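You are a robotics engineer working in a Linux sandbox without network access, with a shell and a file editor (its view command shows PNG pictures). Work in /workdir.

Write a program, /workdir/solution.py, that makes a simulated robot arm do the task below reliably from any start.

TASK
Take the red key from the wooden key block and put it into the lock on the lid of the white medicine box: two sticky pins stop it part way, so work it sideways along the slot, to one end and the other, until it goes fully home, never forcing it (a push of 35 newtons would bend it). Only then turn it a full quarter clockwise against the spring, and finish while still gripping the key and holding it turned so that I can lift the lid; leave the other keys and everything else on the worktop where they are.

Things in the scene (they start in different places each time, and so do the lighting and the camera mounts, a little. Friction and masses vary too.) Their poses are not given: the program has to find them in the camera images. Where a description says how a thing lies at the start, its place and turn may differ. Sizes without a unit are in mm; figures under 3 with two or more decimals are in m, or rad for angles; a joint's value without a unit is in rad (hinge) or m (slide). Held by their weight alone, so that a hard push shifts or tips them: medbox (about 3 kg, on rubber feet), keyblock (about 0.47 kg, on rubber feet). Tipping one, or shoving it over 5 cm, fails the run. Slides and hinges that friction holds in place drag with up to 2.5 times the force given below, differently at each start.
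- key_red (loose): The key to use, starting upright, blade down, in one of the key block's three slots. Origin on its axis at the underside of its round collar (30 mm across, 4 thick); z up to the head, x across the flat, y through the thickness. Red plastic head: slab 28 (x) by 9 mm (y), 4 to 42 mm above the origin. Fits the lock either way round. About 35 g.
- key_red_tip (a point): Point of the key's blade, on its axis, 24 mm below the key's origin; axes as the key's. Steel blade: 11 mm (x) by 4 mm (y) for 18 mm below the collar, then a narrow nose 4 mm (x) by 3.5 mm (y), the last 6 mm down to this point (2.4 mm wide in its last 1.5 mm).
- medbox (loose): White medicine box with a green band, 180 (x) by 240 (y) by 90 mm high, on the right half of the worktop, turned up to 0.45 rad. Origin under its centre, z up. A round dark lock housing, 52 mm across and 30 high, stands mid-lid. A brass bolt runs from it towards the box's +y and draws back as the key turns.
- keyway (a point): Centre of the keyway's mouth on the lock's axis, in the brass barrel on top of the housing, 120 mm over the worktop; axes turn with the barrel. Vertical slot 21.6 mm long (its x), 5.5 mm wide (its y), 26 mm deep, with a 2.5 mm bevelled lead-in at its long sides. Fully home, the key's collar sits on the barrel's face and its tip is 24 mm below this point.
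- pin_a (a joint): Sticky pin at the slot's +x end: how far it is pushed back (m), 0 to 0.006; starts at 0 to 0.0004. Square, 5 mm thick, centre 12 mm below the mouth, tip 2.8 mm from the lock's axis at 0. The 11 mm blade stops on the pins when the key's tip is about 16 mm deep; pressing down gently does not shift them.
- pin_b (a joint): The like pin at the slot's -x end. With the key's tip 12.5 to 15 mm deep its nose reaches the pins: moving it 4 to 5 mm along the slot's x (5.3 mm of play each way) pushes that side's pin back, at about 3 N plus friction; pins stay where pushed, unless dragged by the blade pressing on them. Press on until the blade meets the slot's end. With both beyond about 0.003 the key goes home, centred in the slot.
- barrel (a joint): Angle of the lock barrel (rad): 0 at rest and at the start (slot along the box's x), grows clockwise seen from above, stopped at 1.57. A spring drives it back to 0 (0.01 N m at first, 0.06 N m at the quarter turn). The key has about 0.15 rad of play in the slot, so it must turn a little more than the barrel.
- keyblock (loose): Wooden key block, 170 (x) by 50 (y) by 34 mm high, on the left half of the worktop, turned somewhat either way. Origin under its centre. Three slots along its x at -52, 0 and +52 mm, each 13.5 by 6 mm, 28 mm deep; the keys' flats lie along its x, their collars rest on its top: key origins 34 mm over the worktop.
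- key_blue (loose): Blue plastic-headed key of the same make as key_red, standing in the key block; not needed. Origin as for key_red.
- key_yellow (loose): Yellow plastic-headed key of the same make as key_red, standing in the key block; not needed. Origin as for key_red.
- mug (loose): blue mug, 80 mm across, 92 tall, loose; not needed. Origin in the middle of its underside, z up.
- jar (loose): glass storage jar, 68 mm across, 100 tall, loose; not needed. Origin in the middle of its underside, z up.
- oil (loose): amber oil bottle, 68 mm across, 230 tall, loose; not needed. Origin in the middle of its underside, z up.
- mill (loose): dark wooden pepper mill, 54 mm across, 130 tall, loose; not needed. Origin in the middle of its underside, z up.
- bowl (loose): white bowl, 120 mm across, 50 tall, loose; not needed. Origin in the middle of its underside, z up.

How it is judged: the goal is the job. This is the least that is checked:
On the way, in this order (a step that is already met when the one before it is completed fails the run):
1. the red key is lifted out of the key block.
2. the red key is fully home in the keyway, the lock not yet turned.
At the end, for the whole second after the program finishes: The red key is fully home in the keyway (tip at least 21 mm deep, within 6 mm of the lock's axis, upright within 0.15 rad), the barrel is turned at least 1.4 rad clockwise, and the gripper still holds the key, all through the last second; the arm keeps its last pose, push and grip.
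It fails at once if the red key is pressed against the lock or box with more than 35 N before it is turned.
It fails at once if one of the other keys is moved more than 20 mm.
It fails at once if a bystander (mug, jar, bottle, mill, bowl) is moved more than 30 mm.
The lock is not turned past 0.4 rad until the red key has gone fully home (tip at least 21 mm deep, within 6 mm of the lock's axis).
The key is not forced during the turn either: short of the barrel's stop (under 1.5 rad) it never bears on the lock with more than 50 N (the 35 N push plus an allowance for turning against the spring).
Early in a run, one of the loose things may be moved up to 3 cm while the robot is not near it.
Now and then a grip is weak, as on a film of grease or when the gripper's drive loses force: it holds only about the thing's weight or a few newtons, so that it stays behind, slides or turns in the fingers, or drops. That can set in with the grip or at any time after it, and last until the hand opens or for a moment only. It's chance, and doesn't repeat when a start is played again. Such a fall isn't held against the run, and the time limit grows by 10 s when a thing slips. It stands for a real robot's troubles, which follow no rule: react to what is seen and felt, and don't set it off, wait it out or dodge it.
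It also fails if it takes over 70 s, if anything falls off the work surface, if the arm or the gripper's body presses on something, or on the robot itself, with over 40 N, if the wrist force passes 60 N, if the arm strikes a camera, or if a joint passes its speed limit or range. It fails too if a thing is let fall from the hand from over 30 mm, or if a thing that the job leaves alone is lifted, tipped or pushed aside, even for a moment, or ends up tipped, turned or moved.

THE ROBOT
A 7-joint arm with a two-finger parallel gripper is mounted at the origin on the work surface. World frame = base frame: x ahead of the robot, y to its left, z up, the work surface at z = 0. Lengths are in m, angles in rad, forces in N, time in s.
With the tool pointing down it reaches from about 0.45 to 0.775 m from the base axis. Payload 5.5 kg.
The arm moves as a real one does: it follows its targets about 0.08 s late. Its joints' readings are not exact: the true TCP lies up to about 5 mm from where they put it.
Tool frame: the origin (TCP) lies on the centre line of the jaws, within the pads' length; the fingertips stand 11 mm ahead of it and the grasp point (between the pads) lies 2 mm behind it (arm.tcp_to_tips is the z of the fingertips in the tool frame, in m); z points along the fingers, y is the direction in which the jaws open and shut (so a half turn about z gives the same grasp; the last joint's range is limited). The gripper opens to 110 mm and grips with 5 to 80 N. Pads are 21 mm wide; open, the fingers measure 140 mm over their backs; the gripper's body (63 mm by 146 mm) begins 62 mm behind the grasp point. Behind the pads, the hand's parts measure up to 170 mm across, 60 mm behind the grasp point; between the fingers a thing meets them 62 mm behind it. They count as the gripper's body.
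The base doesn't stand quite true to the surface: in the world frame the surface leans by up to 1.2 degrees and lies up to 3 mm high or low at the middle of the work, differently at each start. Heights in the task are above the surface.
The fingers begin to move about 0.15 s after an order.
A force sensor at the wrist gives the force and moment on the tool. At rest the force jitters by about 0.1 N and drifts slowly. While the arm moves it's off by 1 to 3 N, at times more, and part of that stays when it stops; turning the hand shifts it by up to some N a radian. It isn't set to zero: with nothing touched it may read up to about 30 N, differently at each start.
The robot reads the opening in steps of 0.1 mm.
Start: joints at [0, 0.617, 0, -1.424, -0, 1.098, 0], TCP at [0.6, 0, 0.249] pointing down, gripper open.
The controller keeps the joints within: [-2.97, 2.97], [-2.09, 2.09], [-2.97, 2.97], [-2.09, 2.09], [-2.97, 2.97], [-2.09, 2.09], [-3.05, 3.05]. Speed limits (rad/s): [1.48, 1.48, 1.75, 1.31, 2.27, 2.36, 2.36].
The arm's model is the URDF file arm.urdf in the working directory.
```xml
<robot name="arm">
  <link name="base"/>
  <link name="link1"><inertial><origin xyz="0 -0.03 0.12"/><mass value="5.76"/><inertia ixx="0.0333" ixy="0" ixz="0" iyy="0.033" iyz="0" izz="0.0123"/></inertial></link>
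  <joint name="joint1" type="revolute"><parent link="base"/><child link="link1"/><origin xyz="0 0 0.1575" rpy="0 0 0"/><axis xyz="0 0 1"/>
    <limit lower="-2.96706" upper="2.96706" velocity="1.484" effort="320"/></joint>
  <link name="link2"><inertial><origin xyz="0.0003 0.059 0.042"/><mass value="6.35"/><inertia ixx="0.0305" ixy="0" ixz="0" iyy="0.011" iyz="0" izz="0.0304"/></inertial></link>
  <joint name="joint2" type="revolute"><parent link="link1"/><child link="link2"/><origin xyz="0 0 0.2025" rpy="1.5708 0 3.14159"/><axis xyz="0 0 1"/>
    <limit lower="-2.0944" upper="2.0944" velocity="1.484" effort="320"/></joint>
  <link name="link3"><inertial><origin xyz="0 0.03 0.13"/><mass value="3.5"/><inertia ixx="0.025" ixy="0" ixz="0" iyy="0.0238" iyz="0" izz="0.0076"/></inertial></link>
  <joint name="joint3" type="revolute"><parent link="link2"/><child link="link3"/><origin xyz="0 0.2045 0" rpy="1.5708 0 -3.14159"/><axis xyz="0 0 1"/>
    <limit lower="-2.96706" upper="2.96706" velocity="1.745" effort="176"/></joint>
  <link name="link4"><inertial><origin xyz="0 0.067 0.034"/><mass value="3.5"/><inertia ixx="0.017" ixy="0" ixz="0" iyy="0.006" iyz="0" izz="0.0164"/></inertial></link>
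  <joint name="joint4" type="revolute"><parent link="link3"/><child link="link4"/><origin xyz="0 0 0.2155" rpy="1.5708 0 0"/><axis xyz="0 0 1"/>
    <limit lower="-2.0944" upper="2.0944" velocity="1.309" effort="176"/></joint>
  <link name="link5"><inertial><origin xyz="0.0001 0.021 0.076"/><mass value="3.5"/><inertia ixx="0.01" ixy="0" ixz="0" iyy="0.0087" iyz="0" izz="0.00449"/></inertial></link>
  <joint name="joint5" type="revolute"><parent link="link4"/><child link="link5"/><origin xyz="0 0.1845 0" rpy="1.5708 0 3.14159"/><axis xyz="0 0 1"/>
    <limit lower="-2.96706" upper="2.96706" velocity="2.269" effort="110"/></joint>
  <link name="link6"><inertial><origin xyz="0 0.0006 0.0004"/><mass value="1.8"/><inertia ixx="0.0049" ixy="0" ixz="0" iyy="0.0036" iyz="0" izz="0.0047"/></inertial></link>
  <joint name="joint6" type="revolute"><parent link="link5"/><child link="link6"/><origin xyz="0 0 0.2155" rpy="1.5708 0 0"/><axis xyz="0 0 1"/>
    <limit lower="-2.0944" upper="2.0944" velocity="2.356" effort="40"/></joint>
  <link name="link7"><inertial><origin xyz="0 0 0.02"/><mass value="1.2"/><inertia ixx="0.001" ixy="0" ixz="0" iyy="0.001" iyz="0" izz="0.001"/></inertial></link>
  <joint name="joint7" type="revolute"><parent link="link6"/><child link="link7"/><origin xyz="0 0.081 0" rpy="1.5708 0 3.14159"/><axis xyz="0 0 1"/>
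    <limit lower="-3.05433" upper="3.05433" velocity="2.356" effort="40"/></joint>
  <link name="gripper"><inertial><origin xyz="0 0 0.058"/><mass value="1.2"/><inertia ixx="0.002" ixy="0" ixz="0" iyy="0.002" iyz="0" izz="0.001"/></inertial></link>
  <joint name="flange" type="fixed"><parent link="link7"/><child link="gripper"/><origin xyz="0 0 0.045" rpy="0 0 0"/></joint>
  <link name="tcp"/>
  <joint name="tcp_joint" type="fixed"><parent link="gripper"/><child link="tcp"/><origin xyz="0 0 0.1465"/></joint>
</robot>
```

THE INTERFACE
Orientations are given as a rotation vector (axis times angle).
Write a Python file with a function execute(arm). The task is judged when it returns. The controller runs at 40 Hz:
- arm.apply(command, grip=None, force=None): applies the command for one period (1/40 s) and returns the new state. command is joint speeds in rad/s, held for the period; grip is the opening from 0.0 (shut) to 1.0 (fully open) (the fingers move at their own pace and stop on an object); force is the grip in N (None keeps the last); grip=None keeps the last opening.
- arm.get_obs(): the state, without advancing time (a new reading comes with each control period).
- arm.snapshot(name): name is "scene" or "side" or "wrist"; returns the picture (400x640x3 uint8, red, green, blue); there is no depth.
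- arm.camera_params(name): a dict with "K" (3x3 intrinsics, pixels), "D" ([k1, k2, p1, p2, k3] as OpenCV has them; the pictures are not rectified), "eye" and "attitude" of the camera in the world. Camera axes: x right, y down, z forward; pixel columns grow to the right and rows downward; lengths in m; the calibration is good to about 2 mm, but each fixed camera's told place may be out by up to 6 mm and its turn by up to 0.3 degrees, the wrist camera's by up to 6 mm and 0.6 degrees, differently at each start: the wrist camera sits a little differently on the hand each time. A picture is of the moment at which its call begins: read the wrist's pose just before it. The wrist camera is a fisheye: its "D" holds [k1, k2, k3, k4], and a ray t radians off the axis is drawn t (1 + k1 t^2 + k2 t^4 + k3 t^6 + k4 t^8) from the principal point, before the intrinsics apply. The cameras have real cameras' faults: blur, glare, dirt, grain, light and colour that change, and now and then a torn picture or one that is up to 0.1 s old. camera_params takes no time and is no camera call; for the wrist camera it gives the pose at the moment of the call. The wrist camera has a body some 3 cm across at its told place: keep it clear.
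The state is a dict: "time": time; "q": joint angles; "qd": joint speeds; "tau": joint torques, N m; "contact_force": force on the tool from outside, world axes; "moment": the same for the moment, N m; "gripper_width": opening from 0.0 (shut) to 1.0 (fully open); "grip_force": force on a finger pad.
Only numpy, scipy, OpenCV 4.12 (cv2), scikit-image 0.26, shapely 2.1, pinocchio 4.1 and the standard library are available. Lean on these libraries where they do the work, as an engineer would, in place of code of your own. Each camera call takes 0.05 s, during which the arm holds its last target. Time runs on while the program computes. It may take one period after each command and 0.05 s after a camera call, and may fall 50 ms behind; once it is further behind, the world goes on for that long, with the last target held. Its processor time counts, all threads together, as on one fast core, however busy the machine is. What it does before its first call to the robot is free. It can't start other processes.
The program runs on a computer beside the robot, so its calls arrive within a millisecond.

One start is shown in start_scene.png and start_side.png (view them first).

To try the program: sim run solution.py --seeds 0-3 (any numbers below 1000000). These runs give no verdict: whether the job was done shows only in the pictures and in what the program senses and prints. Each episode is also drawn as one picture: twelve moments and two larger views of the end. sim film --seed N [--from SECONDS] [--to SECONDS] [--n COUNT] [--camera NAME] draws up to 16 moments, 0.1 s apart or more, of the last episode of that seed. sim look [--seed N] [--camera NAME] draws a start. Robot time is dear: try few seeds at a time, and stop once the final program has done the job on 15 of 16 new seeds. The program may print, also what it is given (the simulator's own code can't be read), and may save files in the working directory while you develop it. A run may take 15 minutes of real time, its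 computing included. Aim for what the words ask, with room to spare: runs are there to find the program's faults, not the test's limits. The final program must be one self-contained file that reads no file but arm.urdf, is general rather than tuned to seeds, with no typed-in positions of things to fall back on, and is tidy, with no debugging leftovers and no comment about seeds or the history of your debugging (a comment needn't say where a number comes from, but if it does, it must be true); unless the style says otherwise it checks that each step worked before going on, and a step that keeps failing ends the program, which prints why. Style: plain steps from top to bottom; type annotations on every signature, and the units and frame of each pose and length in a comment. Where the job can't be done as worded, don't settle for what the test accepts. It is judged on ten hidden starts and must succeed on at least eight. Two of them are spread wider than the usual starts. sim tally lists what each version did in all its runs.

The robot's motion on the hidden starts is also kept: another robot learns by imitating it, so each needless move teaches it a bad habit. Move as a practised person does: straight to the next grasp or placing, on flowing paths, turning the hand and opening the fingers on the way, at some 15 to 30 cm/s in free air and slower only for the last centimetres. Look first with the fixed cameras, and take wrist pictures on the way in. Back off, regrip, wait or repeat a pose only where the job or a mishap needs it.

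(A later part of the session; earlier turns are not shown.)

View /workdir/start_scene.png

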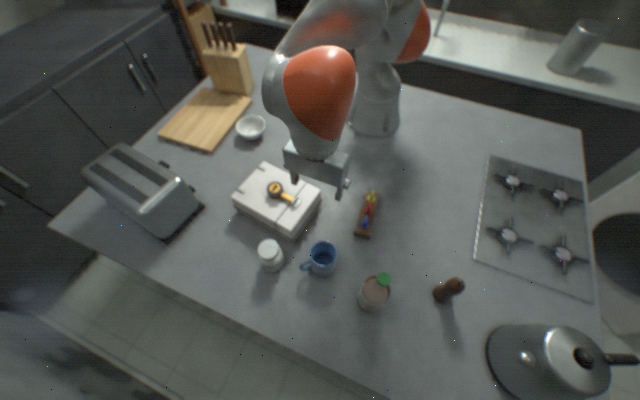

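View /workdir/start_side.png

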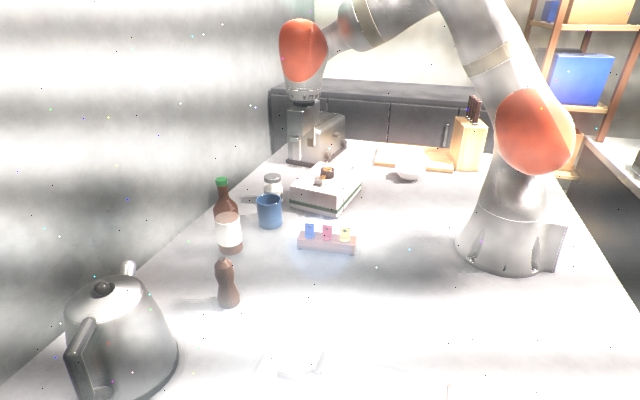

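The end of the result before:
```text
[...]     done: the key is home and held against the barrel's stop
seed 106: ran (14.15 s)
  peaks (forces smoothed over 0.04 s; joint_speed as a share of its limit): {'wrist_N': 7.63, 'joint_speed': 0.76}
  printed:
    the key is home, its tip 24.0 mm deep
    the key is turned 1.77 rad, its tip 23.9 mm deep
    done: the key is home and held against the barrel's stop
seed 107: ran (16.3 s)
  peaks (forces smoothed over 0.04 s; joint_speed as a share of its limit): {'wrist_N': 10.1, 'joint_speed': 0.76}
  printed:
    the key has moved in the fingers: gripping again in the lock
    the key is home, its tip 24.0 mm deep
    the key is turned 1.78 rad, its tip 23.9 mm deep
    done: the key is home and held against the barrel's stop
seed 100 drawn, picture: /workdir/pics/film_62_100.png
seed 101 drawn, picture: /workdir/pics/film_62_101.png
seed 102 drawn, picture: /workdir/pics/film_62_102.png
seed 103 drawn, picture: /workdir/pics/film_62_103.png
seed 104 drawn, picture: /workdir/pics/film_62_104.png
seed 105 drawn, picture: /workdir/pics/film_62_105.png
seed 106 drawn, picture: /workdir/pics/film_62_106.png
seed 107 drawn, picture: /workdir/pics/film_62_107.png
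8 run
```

```bash
cd /workdir; (sim run dev.py --seeds 100-101; sim run dev.py --seeds 105; sim run dev.py --seeds 107) | grep -v drawn
```

View /workdir/pics/film_62_101.png

```text
seed 100: ran (19.95 s)
  peaks (forces smoothed over 0.04 s; joint_speed as a share of its limit): {'wrist_N': 9.84, 'joint_speed': 0.76}
  printed:
    plan 1 [0.02]
    look 1.82 0.9 False [-6.1  9.1 -0.5  6.2 10.7 69.4]
    look 2.12 0.91 False [-0.8 -0.3 -2.   1.7  5.9 -4.1]
    look 2.42 0.9 True [-0.1 -0.1 -0.3 -2.2 -2.  -2.8]
    lock 0.043 0.044 [  0.   0.   0.   0.  -0. -20.] 0.78
    held 3.5 [ -0.2  -0.  -19.1  -0.   -9.1  -0. ]
    slide 3.83 1.0 -1.0
    slide 6.67 0.71 -4.3
    look 6.67 0.88 False [ -1.1  22.4  -0.8  -7.5   9.6 -49.6]
    slide 6.97 0.91 0.3
    look 6.97 0.89 False [0.2 0.  0.1 0.9 1.5 1. ]
    slide 7.28 0.82 0.2
    look 7.28 0.9 False [-0.1 -0.   0.1 -0.  -0.7 -2.2]
    slide 7.58 0.86 0.4
    look 7.58 0.89 True [-0.1 -0.  -0.   0.3 -0.3  1. ]
    press 10.0 [  0.04   0.   -18.3 ] [-0.4 -0.   8. ]
    the key has moved in the fingers: gripping again in the lock
    keyinlock [0.73, 0.76, 0.79, 0.78, 0.55] [  0.8  -0.1   9.1  -2.7  22.3 -25.4]
    held 11.95 [  0.  -0. -19.  -0.  -0.  -0.]
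    regrip 0.0 -15.5 0.022
    press 12.93 [  0.05   0.   -15.83] [-1.2 -0.1  6.8]
    ends 15.38 [ 4.82 -5.69]
    press 16.6 [ -0.43   0.   -23.89] [-1.5 -0.   7. ]
    the key is home, its tip 23.9 mm deep
    turn 18.6 1.78 [  0.22   0.51 -23.76] [1.4 2.4 2.1]
    box 0.93 [-0.1  0.2  0.1 -0.3  3.5 -0.4]
    the key is turned 1.78 rad, its tip 23.8 mm deep
    done: the key is home and held against the barrel's stop
    gf [(5.53, 45.0), (5.55, 19.0), (5.58, 8.0), (5.6, 3.5), (5.67, 80.0)]
    d/run_10031_1670.pkl
seed 101: ran (6.65 s)
  peaks (forces smoothed over 0.04 s; joint_speed as a share of its limit): {'wrist_N': 7.78, 'joint_speed': 0.56}
  printed:
    plan 1 [0.02]
    look 1.95 1.0 False [ -2.5  -3.1  -9.2   3.  -15.5   5.7]
    look 2.25 1.0 False [ 0.3  0.1  1.  -4.3 -6.1 -5.4]
    look 2.55 1.0 True [ 0.3  0.1  0.5 -3.8  4.4 -1.1]
    lock 0.057 0.056 [-24.   6.   0.   0.   0.  20.] 0.96
    held 3.67 [  0.    0.  -19.3   0.   -6.5  -0. ]
    slide 4.0 0.82 1.3
    stopped: the next pose is out of the arm's reach
    gf []
    d/run_9782_1940.pkl
2 run
seed 105: ran (15.45 s)
  peaks (forces smoothed over 0.04 s; joint_speed as a share of its limit): {'wrist_N': 8.99, 'joint_speed': 0.76}
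  printed:
    plan 1 [0.02]
    look 1.5 0.99 False [ 1.9  3.6  2.3  5.4  1.  27.7]
    look 1.8 0.99 False [ 0.  -0.2  0.5 -3.9  1.4 -4.3]
    look 2.1 0.99 True [-0.1 -0.  -0.1  0.8  2.  -7.5]
    lock 0.055 0.033 [  10.   23.    0.    0.   -0. -100.] 0.96
    held 3.17 [  0.1   0.  -18.5   0.    1.2  -0. ]
    slide 3.5 0.93 1.9
    slide 5.55 0.87 1.1
    look 5.55 0.89 False [ 2.9  7.7  2.8 -4.  12.2 25.6]
    slide 5.85 0.93 1.1
    look 5.85 0.83 False [0.2 0.  0.3 3.1 0.6 1.4]
    slide 6.15 0.93 2.5
    look 6.15 0.86 True [ 0.1 -0.1  0.2  0.6 -2.3  0.6]
    press 8.2 [  0.03  -0.   -15.88] [-0.7  0.2  6.1]
    ends 10.82 [ 5.21 -5.3 ]
    press 12.1 [ -0.03  -0.   -24.2 ] [-1.   0.3  7.7]
    the key is home, its tip 24.2 mm deep
    turn 14.1 1.78 [  0.19  -0.06 -24.08] [ 1.3 -0.2  2.6]
    box 0.85 [-0.2 -0.1 -0.1  0.7  0.7 -0.9]
    the key is turned 1.78 rad, its tip 24.1 mm deep
    done: the key is home and held against the barrel's stop
    gf []
    d/run_9741_1626.pkl
1 run
seed 107: ran (16.0 s)
  peaks (forces smoothed over 0.04 s; joint_speed as a share of its limit): {'wrist_N': 10.2, 'joint_speed': 0.76}
  printed:
    plan 1 [0.02]
    look 1.1 0.97 False [-7.2 11.1 -2.8  8.3 -0.6 57.8]
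    look 1.4 1.0 False [ 0.2 -0.2  2.1 -3.1  6.1  0.1]
    look 1.7 0.99 True [ 0.1 -0.1 -1.8 -4.3  1.8 -6.7]
    lock 0.034 0.019 [ 165. -191.    0.    0.   -0. -900.] 0.89
    held 2.8 [ -0.1   0.  -19.1  -0.    2.5  -0. ]
    slide 2.98 0.94 -0.6
    weak grip at the block: setting the key down and gripping again
    lock 0.031 0.034 [-18. -20.   0.   0.   0.  20.] 0.91
    held 4.58 [ -0.2   0.  -19.2  -0.    0.   -0. ]
    slide 4.9 0.8 -0.2
    slide 6.42 1.0 2.9
    look 6.42 0.84 False [-17.4   3.4  -0.8  -7.    1.3 -87.4]
    slide 6.72 1.0 2.7
    look 6.72 0.85 False [ 0.5  0.1  0.9  0.5  9.2 -0.7]
    slide 7.03 1.0 2.7
    look 7.03 0.85 True [ 0.4  0.1  0.5  0.3 -1.5  1.6]
    press 9.03 [  0.03  -0.01 -15.63] [-0.8  0.4  7.2]
    ends 11.38 [ 5.23 -5.33]
    press 12.65 [ -0.03   0.   -23.93] [-1.2  0.9 10.1]
    the key is home, its tip 23.9 mm deep
    turn 14.65 1.78 [  0.21   0.01 -23.83] [ 0.3 -2.6  2. ]
    box 0.86 [-0.1  0.   0.2  2.8  3.1 -0.7]
    the key is turned 1.78 rad, its tip 23.8 mm deep
    done: the key is home and held against the barrel's stop
    gf [(2.98, 45.0), (3.05, 12.8)]
    d/run_9887_1805.pkl
1 run
```

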